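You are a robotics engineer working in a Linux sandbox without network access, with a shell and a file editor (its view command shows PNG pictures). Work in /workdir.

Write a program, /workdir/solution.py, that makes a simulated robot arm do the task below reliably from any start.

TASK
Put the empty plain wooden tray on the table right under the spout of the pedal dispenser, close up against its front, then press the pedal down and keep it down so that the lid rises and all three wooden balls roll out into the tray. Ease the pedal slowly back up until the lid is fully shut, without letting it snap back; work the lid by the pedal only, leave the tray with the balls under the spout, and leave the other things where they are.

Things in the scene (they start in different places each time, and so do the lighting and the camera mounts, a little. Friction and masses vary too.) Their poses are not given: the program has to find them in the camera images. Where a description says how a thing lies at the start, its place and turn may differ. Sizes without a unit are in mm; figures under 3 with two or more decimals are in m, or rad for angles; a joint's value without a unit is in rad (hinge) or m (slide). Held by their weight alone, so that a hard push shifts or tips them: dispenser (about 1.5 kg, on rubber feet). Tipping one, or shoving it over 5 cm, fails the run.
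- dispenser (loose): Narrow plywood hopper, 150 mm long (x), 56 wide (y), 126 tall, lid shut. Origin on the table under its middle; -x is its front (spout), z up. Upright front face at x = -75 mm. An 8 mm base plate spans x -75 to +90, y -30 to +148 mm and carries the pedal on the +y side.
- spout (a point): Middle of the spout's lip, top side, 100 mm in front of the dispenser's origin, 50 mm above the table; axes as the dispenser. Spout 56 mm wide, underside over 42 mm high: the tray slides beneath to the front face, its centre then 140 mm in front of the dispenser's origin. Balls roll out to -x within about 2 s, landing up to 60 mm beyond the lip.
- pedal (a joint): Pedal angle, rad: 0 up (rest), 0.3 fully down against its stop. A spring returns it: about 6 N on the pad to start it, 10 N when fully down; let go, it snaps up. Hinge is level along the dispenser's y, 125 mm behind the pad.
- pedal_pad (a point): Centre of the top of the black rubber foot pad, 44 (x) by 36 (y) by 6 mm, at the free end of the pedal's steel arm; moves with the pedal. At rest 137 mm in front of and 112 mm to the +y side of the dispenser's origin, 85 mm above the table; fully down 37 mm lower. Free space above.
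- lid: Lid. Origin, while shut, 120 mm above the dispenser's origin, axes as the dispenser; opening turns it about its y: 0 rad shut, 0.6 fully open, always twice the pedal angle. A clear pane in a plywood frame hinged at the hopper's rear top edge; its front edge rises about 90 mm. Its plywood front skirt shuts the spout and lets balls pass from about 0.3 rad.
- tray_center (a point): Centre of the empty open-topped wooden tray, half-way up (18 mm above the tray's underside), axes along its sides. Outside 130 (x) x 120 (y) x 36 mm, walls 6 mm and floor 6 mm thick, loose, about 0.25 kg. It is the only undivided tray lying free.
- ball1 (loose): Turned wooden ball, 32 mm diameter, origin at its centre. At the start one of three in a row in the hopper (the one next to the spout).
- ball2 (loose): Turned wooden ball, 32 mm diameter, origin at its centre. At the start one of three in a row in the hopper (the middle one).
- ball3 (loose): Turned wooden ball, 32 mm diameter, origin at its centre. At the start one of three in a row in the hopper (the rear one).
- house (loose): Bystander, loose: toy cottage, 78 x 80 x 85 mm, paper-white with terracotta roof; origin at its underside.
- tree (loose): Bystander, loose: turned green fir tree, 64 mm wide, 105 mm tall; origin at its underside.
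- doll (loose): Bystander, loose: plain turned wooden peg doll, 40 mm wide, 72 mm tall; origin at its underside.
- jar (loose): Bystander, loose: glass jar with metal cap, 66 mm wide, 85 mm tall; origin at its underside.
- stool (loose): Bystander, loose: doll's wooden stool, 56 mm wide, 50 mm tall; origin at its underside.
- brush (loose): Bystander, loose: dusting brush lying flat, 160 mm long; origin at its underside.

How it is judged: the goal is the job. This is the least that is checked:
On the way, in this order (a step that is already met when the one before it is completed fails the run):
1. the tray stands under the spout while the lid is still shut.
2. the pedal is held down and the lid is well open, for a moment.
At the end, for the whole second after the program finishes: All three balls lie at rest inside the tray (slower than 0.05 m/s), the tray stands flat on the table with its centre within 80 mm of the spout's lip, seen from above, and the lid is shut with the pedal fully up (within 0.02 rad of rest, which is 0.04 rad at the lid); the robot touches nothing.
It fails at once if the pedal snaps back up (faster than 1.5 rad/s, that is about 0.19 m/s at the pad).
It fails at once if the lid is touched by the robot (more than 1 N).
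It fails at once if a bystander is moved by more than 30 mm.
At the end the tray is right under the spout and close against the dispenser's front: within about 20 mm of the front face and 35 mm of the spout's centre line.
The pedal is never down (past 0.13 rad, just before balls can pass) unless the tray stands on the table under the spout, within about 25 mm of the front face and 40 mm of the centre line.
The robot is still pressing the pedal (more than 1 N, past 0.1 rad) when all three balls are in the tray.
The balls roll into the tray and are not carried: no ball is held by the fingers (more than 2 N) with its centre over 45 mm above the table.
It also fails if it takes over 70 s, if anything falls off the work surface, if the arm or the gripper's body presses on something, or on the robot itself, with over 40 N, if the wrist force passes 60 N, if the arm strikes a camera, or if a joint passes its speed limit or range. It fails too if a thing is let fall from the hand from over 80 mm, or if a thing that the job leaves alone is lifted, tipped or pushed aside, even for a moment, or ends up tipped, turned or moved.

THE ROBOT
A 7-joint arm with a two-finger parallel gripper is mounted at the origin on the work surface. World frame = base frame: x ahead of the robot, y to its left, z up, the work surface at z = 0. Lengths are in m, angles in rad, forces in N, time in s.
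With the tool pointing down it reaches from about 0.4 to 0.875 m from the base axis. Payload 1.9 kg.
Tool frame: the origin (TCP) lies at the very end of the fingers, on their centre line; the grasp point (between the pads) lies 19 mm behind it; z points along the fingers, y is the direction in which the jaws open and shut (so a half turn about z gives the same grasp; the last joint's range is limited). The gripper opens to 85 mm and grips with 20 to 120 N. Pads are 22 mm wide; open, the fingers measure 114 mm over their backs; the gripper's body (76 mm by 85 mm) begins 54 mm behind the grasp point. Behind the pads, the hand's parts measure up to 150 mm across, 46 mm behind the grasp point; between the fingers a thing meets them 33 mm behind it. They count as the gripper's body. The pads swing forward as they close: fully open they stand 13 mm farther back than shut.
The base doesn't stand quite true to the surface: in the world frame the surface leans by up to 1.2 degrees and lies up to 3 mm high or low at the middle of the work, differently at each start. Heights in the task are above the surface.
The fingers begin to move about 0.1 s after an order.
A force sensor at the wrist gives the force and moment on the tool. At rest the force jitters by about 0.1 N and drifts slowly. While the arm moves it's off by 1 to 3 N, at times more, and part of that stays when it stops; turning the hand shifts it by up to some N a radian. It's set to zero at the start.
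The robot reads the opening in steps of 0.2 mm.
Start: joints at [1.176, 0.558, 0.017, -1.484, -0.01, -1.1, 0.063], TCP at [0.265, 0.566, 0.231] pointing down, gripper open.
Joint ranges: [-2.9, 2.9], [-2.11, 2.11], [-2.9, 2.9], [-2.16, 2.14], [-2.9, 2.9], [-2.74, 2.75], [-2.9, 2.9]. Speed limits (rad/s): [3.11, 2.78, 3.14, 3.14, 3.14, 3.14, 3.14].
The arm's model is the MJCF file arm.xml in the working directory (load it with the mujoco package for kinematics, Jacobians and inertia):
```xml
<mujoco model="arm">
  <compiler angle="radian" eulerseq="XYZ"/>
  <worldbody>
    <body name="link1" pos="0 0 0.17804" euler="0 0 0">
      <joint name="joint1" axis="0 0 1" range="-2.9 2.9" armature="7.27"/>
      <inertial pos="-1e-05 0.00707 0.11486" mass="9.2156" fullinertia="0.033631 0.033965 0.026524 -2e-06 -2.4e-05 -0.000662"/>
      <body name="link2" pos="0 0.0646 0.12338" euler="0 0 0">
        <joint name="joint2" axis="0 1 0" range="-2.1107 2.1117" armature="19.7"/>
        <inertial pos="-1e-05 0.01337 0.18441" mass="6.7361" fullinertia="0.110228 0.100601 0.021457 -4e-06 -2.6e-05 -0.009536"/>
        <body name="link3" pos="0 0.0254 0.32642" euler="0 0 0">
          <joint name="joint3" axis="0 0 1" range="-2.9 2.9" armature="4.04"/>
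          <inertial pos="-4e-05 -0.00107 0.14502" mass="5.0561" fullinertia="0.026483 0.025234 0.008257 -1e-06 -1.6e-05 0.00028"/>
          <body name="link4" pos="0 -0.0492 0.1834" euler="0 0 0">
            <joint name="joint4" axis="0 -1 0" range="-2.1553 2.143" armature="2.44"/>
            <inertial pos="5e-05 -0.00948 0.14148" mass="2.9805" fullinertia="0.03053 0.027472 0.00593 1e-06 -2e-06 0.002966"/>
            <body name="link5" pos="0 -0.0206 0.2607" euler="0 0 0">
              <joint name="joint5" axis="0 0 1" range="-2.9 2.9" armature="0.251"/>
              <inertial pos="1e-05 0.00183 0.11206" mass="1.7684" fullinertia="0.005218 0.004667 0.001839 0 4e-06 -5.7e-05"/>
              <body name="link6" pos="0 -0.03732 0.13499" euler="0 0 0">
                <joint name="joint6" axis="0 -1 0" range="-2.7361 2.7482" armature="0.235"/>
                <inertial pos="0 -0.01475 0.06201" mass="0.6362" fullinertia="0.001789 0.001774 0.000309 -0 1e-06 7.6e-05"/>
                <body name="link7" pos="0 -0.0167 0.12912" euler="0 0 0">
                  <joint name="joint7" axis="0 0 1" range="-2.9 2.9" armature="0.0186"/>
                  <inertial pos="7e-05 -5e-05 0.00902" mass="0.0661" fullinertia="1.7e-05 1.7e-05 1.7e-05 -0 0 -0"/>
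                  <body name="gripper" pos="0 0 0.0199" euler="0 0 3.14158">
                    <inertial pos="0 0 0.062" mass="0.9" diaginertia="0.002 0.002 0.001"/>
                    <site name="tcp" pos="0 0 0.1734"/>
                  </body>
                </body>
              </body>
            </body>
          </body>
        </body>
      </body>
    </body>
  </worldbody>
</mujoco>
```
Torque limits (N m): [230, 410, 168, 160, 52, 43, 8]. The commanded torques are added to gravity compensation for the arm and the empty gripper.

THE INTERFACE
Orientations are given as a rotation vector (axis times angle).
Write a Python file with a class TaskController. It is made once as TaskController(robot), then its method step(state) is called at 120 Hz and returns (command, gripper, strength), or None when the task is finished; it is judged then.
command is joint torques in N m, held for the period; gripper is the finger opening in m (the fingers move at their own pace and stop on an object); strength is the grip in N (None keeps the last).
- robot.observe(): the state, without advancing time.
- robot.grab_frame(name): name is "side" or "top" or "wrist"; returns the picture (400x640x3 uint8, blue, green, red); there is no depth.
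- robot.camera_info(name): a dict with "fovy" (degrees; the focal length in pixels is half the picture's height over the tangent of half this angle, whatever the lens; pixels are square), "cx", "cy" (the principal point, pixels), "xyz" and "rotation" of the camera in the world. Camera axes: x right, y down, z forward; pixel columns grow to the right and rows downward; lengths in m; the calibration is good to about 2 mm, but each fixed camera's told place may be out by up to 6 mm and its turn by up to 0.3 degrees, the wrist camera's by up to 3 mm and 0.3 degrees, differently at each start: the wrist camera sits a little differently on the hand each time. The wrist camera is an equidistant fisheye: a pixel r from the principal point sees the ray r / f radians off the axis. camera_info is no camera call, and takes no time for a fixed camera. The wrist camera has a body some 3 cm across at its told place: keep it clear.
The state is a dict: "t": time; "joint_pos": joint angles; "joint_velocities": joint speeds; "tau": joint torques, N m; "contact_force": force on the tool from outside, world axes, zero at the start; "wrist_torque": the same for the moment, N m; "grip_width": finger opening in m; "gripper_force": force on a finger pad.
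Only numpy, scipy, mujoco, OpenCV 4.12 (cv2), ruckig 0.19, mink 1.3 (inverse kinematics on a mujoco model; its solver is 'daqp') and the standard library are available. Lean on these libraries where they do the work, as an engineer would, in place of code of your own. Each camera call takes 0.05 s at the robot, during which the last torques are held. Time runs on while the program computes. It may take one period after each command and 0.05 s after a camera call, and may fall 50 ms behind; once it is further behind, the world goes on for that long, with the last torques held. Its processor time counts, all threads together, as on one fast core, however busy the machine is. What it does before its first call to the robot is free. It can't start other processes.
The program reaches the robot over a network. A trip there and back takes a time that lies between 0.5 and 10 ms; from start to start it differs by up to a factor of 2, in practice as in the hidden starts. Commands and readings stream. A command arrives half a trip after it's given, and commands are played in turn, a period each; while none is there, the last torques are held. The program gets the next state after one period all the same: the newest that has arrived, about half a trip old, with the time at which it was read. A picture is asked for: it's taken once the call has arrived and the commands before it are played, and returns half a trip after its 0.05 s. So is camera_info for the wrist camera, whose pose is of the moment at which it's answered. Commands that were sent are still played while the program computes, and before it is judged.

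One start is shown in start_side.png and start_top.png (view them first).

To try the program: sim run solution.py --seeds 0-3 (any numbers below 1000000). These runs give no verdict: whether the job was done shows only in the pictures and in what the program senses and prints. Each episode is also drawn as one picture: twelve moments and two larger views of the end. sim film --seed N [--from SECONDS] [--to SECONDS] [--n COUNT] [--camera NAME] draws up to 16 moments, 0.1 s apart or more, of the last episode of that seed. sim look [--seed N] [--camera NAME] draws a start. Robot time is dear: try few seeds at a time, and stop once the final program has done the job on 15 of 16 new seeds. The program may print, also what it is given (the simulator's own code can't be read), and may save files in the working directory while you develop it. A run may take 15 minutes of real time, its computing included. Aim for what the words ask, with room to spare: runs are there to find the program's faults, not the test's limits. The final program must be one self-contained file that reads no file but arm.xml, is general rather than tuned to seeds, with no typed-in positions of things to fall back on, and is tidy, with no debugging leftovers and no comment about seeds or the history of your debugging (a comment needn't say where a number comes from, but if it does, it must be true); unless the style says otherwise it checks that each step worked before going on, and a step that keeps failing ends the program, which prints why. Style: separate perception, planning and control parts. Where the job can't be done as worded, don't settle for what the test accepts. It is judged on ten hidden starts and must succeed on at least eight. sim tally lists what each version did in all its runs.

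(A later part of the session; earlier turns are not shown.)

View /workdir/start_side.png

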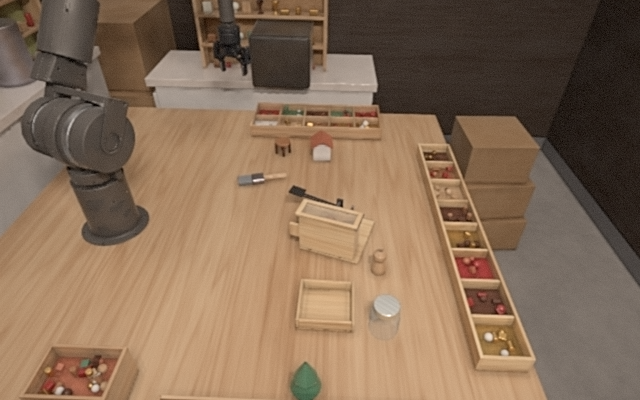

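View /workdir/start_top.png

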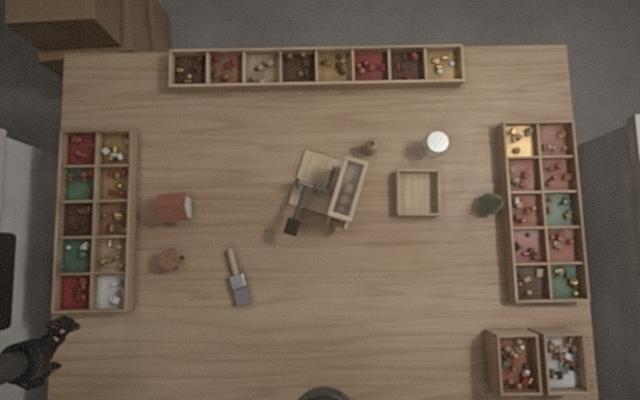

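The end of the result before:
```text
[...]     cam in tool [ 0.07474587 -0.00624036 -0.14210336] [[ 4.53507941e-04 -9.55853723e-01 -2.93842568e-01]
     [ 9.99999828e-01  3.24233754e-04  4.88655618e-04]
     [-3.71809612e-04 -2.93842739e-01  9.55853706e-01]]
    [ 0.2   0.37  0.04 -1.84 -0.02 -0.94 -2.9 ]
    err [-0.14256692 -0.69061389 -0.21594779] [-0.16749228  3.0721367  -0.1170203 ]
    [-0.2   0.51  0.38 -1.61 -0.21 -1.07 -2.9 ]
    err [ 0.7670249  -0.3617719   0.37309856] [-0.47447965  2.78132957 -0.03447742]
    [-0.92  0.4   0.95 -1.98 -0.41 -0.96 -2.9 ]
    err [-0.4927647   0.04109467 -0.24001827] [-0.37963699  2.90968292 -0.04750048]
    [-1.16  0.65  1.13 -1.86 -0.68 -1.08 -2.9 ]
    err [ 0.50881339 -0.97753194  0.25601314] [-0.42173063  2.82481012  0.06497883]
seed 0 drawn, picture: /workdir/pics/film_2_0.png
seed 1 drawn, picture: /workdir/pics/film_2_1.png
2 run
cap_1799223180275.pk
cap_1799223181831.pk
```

```bash
cd /workdir; python -c "
import cv2,numpy as np,pickle,glob
for k,f in enumerate(sorted(glob.glob('data/cap*'))):
  sh,log=pickle.load(open(f,'rb'))
  im=[x['im'] for x in sh]; del im[2]
  cv2.imwrite(f'pics/c{k}.png',np.vstack([np.hstack(im[i*2:i*2+2]) for i in range(3)]))
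  L=np.array(log); print(np.abs(L[:,1:8]-L[:,8:15]).max(0)); print(np.diff(L[:,0]).max())
  print(L[60:200:20,29:36].round(2))
"
```

View /workdir/pics/c0.png

View /workdir/pics/c1.png

```text
[0.00381547 0.00424129 0.00433381 0.01961482 0.00586114 0.02230291
 0.03045345]
0.06669999999999998
[[-22.03 -24.57  10.42 -15.72  -0.39   2.05  -1.04]
 [-20.99 -25.86  11.35 -15.65  -0.55   2.02  -1.06]
 [-22.37 -26.51  10.19 -15.79  -0.82   2.02  -1.06]
 [-22.14 -22.8   10.23 -15.68  -1.08   2.01  -1.05]
 [-20.24 -28.6   10.55 -15.63  -1.4    1.98  -1.05]
 [-20.96 -24.69  10.31 -15.76  -1.75   2.02  -1.05]
 [-21.39 -22.06  10.55 -15.71  -2.13   2.04  -1.05]]
[0.00384518 0.00437286 0.00445638 0.01967218 0.00585749 0.02237859
 0.03049018]
0.06669999999999998
[[-21.3  -23.57  10.23 -15.74  -0.33   2.01  -1.04]
 [-22.95 -24.76  11.05 -15.67  -0.54   2.03  -1.07]
 [-21.78 -23.42  10.88 -15.36  -0.82   2.03  -1.06]
 [-21.18 -23.63  10.52 -15.82  -1.05   2.02  -1.05]
 [-21.86 -20.04  10.38 -16.06  -1.36   2.05  -1.05]
 [-21.56 -24.66  10.84 -15.48  -1.74   2.04  -1.05]
 [-21.19 -24.78  10.82 -15.66  -2.1    2.04  -1.05]]
```

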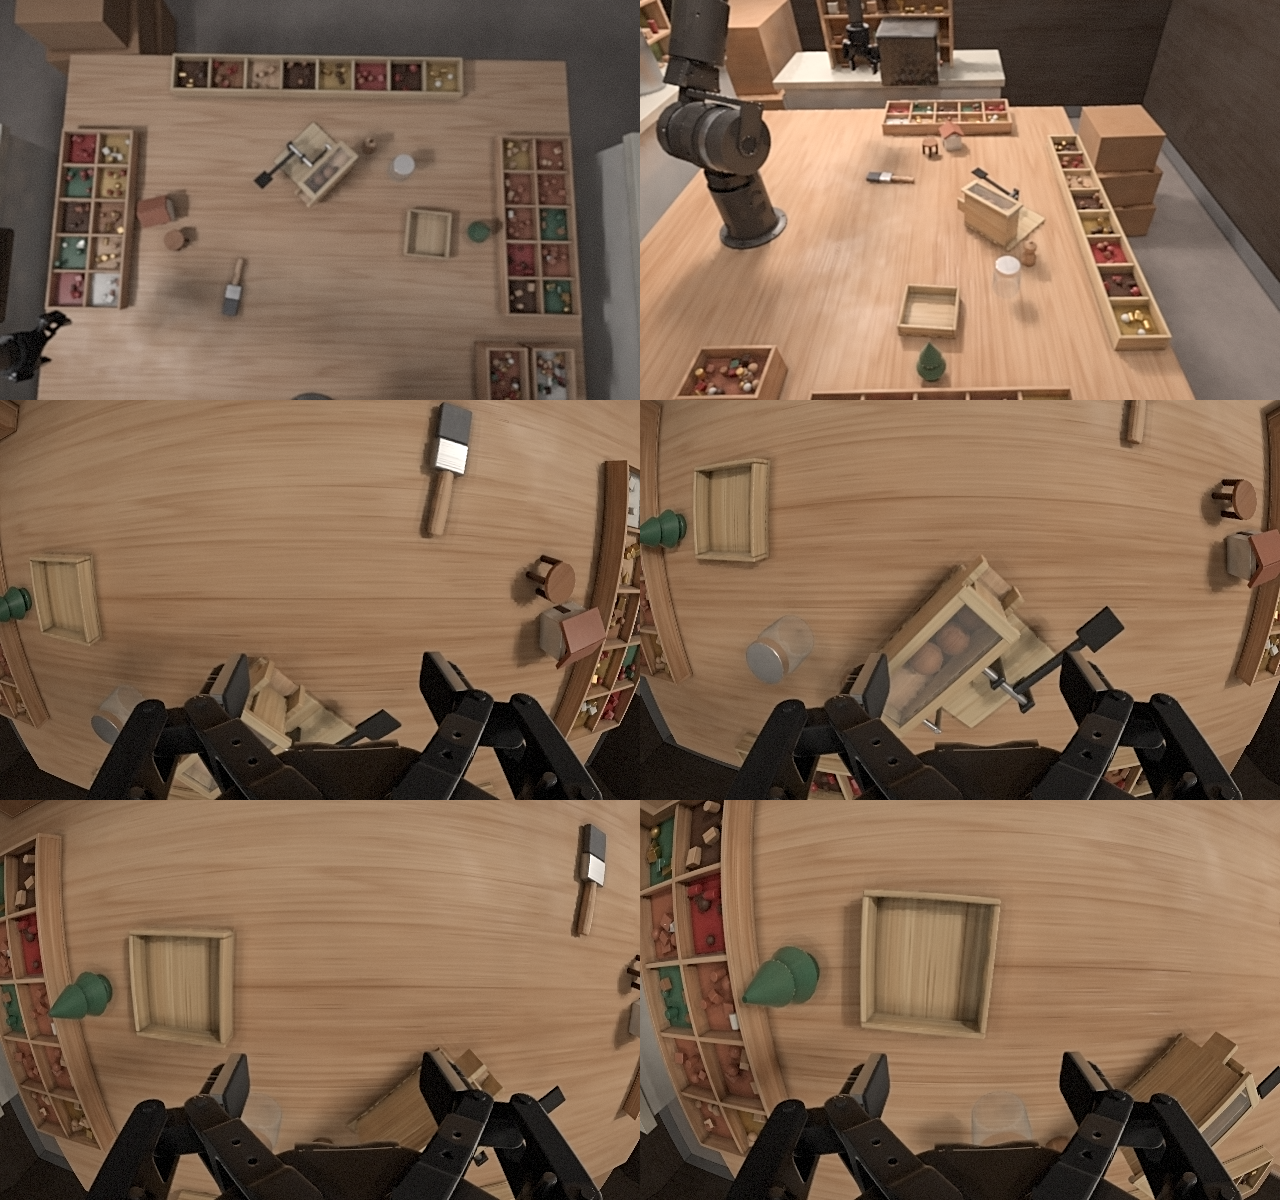

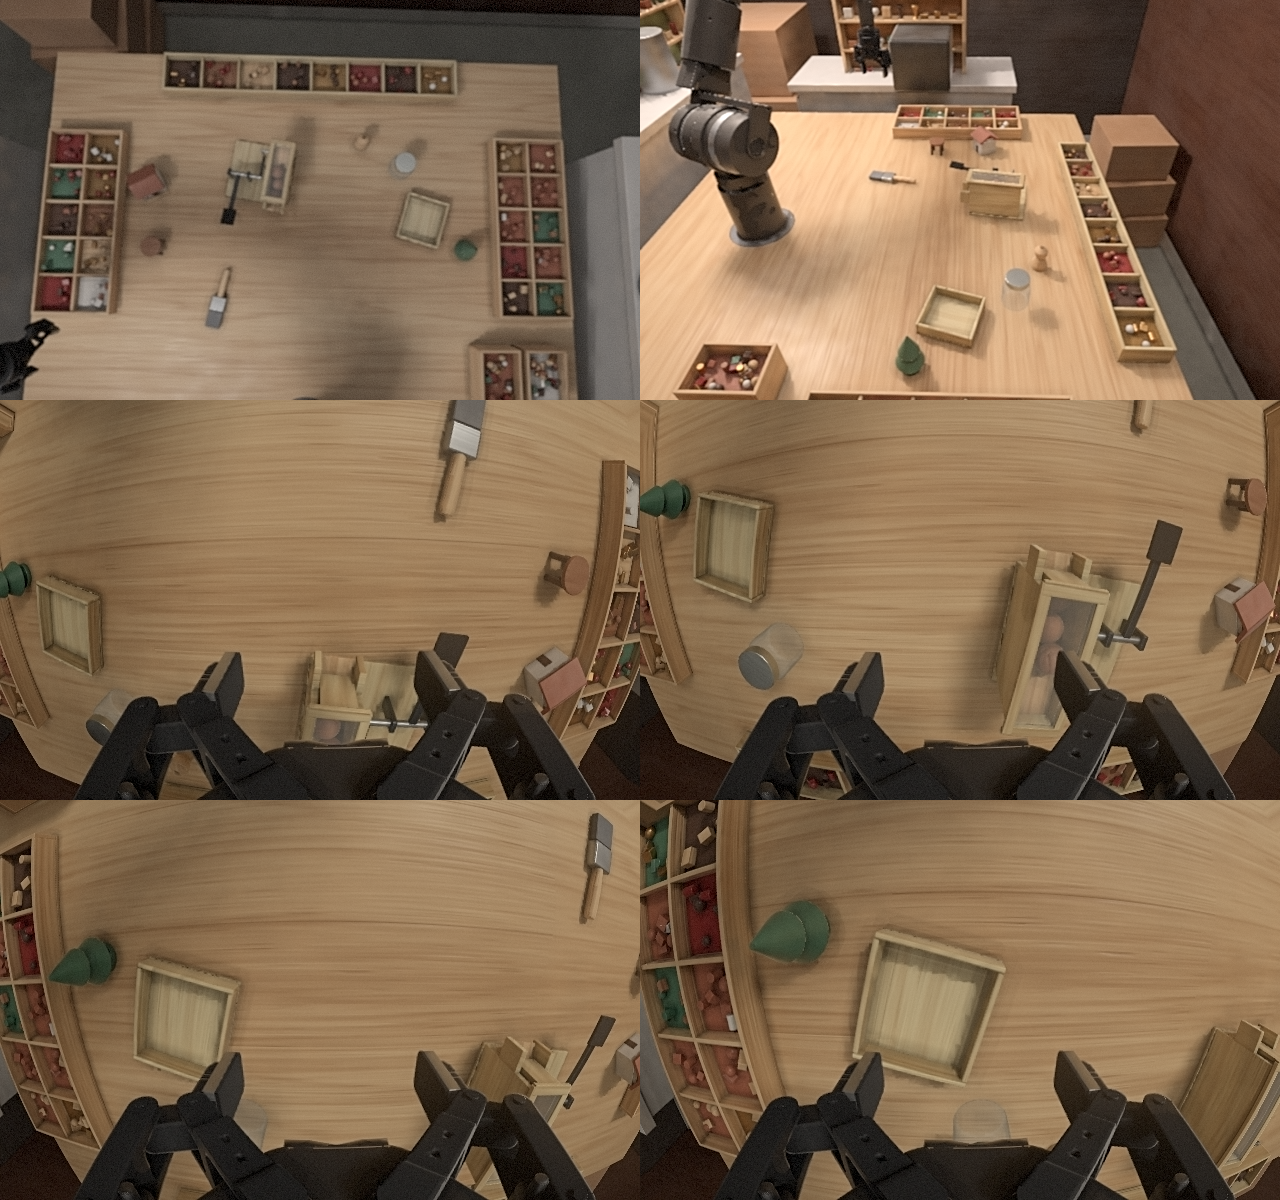

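```bash
cd /workdir; rm pics/look_*; for s in $(seq 0 47); do f=$(sim look --seed $s --camera top | awk '{print $2}'); mv $f data/top_$s.png; done
python -c "
import cv2,numpy as np,pickle,glob
from scipy.spatial.transform import Rotation as R
im=[cv2.imread(f'data/top_{s}.png')[80:340,120:520] for s in range(48)]
for k in range(2): cv2.imwrite(f'pics/m{k}.png',np.vstack([np.hstack(im[k*24+i*4:k*24+i*4+4]) for i in range(6)]))
sh,log=pickle.load(open(sorted(glob.glob('data/cap*'))[0],'rb'))
I=sh[0]['info'];f=200/np.tan(np.radians(I['fovy']/2))
for u,v,z in [(330,172,.126),(347,188,.126),(263,180,.085),(428,232,.03),(320,400,0)]:
  d=R.from_rotvec(I['rotation']).apply([(u-I['cx'])/f,(v-I['cy'])/f,1]);print(I['xyz']+d*(z-I['xyz'][2])/d[2])
"
```

View /workdir/pics/m0.png

View /workdir/pics/m1.png

```text
[ 0.68138569 -0.04257772  0.126     ]
[ 0.63914976 -0.08742788  0.126     ]
[0.66592135 0.13952776 0.085     ]
[ 0.53232373 -0.31912716  0.03      ]
[ 0.07051302 -0.02149039  0.        ]
```

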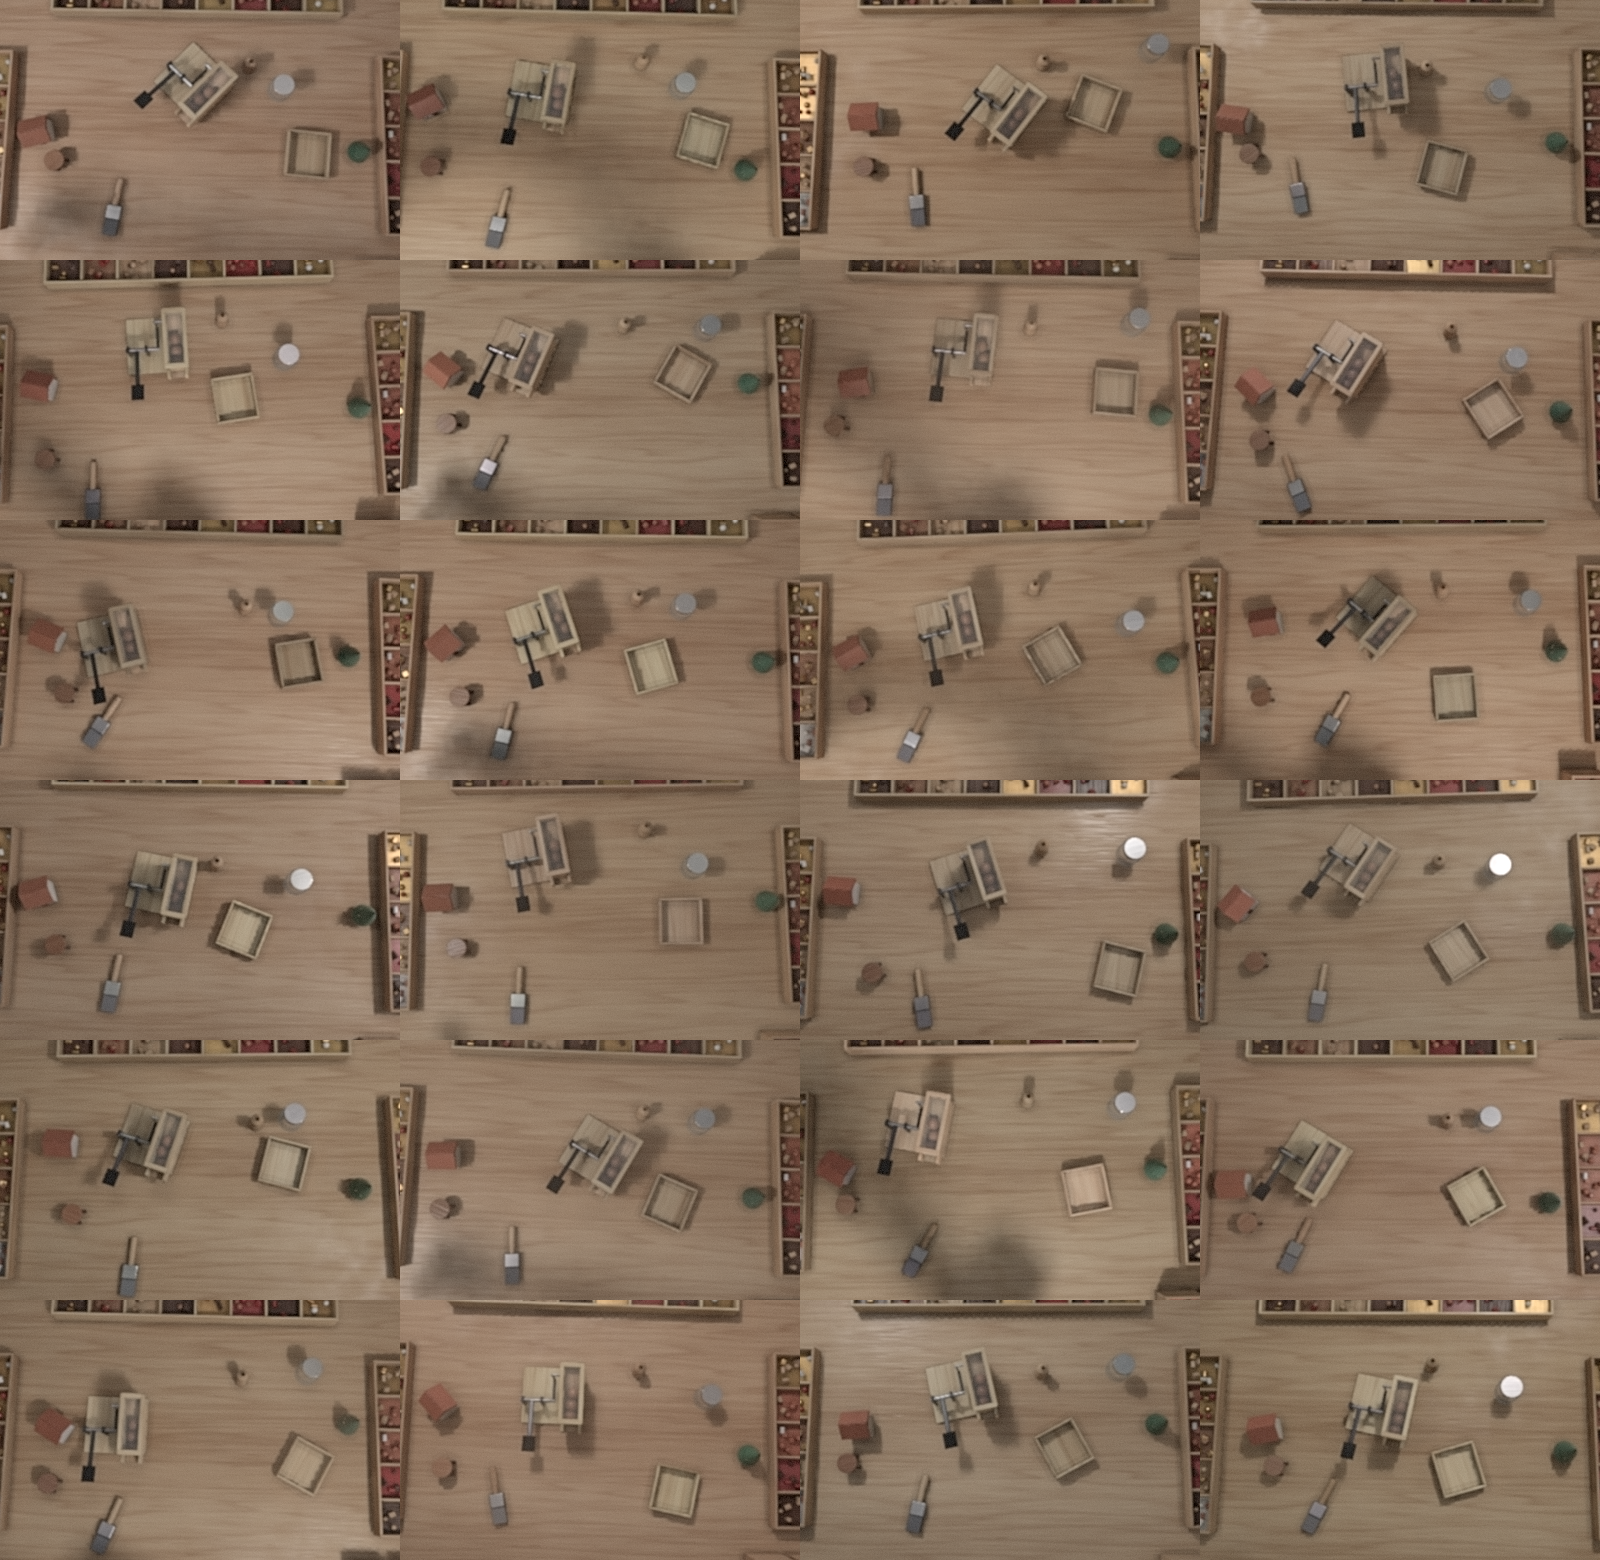

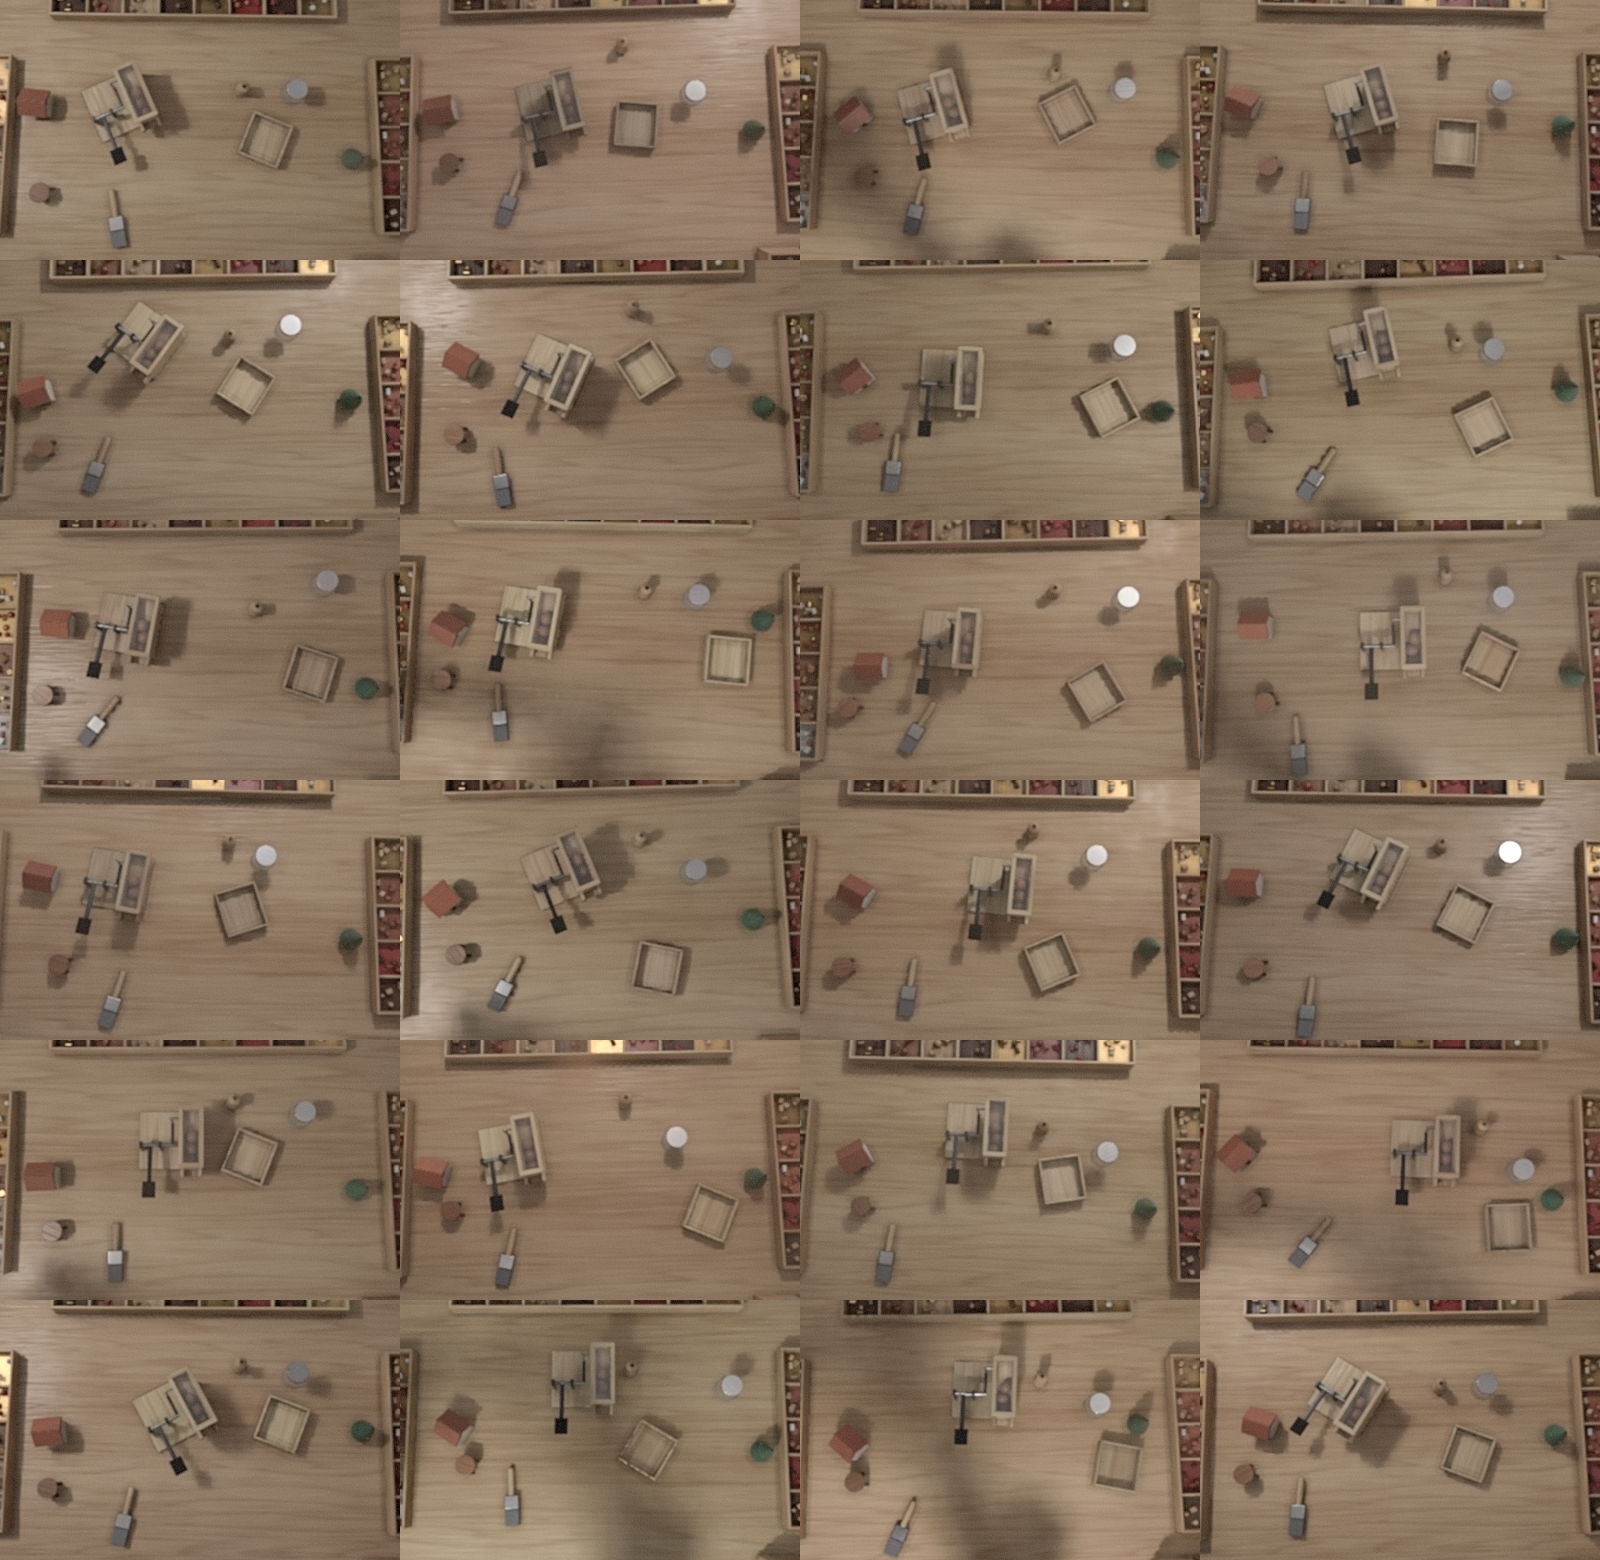

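```bash
cd /workdir; cat > an1.py <<'E'
import numpy as np,pickle,glob,mujoco,cv2
from scipy.signal import savgol_filter
from scipy.spatial.transform import Rotation as R
m=mujoco.MjModel.from_xml_path('arm.xml');m.opt.gravity[:]=0;d=mujoco.MjData(m)
m.opt.disableflags|=mujoco.mjtDisableBit.mjDSBL_CONSTRAINT
for k,f in enumerate(sorted(glob.glob('data/cap*'))):
    sh,log=pickle.load(open(f,'rb'));L=np.array(log)
    q,v,tau=L[:,8:15],L[:,22:29],L[:,29:36]
    a=savgol_filter(v,15,2,deriv=1,delta=1/120,axis=0);r=[]
    for i in range(len(L)):
        d.qpos[:]=q[i];d.qvel[:]=v[i];d.qacc[:]=a[i];mujoco.mj_inverse(m,d);r.append(tau[max(i-1,0)]-d.qfrc_inverse)
    r=np.array(r)
    for j in range(7):
        s=np.abs(v[:,j])>.03;A=np.c_[np.sign(v[s,j]),v[s,j],a[s,j],np.ones(s.sum())]
        c=np.linalg.lstsq(A,r[s,j],rcond=None)[0];print(j,c.round(2),np.std(r[s,j]-A@c).round(2),'vnoise',np.std(np.diff(v[-20:,j])).round(4))
    def proj(S,P):
        I=S['info'];f=200/np.tan(np.radians(I['fovy']/2));c=(P-I['xyz'])@R.from_rotvec(I['rotation']).as_matrix()
        rr=np.hypot(c[...,0],c[...,1]);k=f*np.arctan2(rr,c[...,2])/rr if S['name']=='wrist' else f/c[...,2]
        return (c[...,0]*k+I['cx']).astype('f4'),(c[...,1]*k+I['cy']).astype('f4')
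    cv2.imwrite(f'pics/z{k}.png',cv2.resize(sh[4]['im'][110:350,200:560],None,fx=4,fy=4,interpolation=cv2.INTER_CUBIC))
E
python an1.py
```

View /workdir/pics/z0.png

View /workdir/pics/z1.png

```text
0 [ 6.89 14.86  0.03 -6.89] 0.66 vnoise 0.0022
1 [2.136e+01 2.546e+01 4.100e-01 1.000e-02] 1.73 vnoise 0.0016
2 [ 5.22 11.32 -0.05  5.22] 0.38 vnoise 0.0026
3 [13.93  9.32  0.19  0.  ] 0.27 vnoise 0.0025
4 [ 2.13  1.82  0.02 -2.13] 0.09 vnoise 0.0021
5 [ 2.03  0.58  0.03 -0.02] 0.03 vnoise 0.0021
6 [ 0.29  0.27 -0.   -0.29] 0.01 vnoise 0.0017
0 [ 6.930e+00  1.474e+01  1.000e-02 -6.930e+00] 0.64 vnoise 0.0017
1 [2.135e+01 2.545e+01 4.500e-01 1.000e-02] 1.72 vnoise 0.0022
2 [ 5.22 11.31 -0.06  5.22] 0.41 vnoise 0.002
3 [13.94  9.32  0.19  0.  ] 0.28 vnoise 0.001
4 [ 2.13  1.82  0.02 -2.13] 0.09 vnoise 0.0021
5 [ 2.03  0.62  0.03 -0.01] 0.03 vnoise 0.0019
6 [ 0.29  0.27 -0.   -0.29] 0.01 vnoise 0.0018
```

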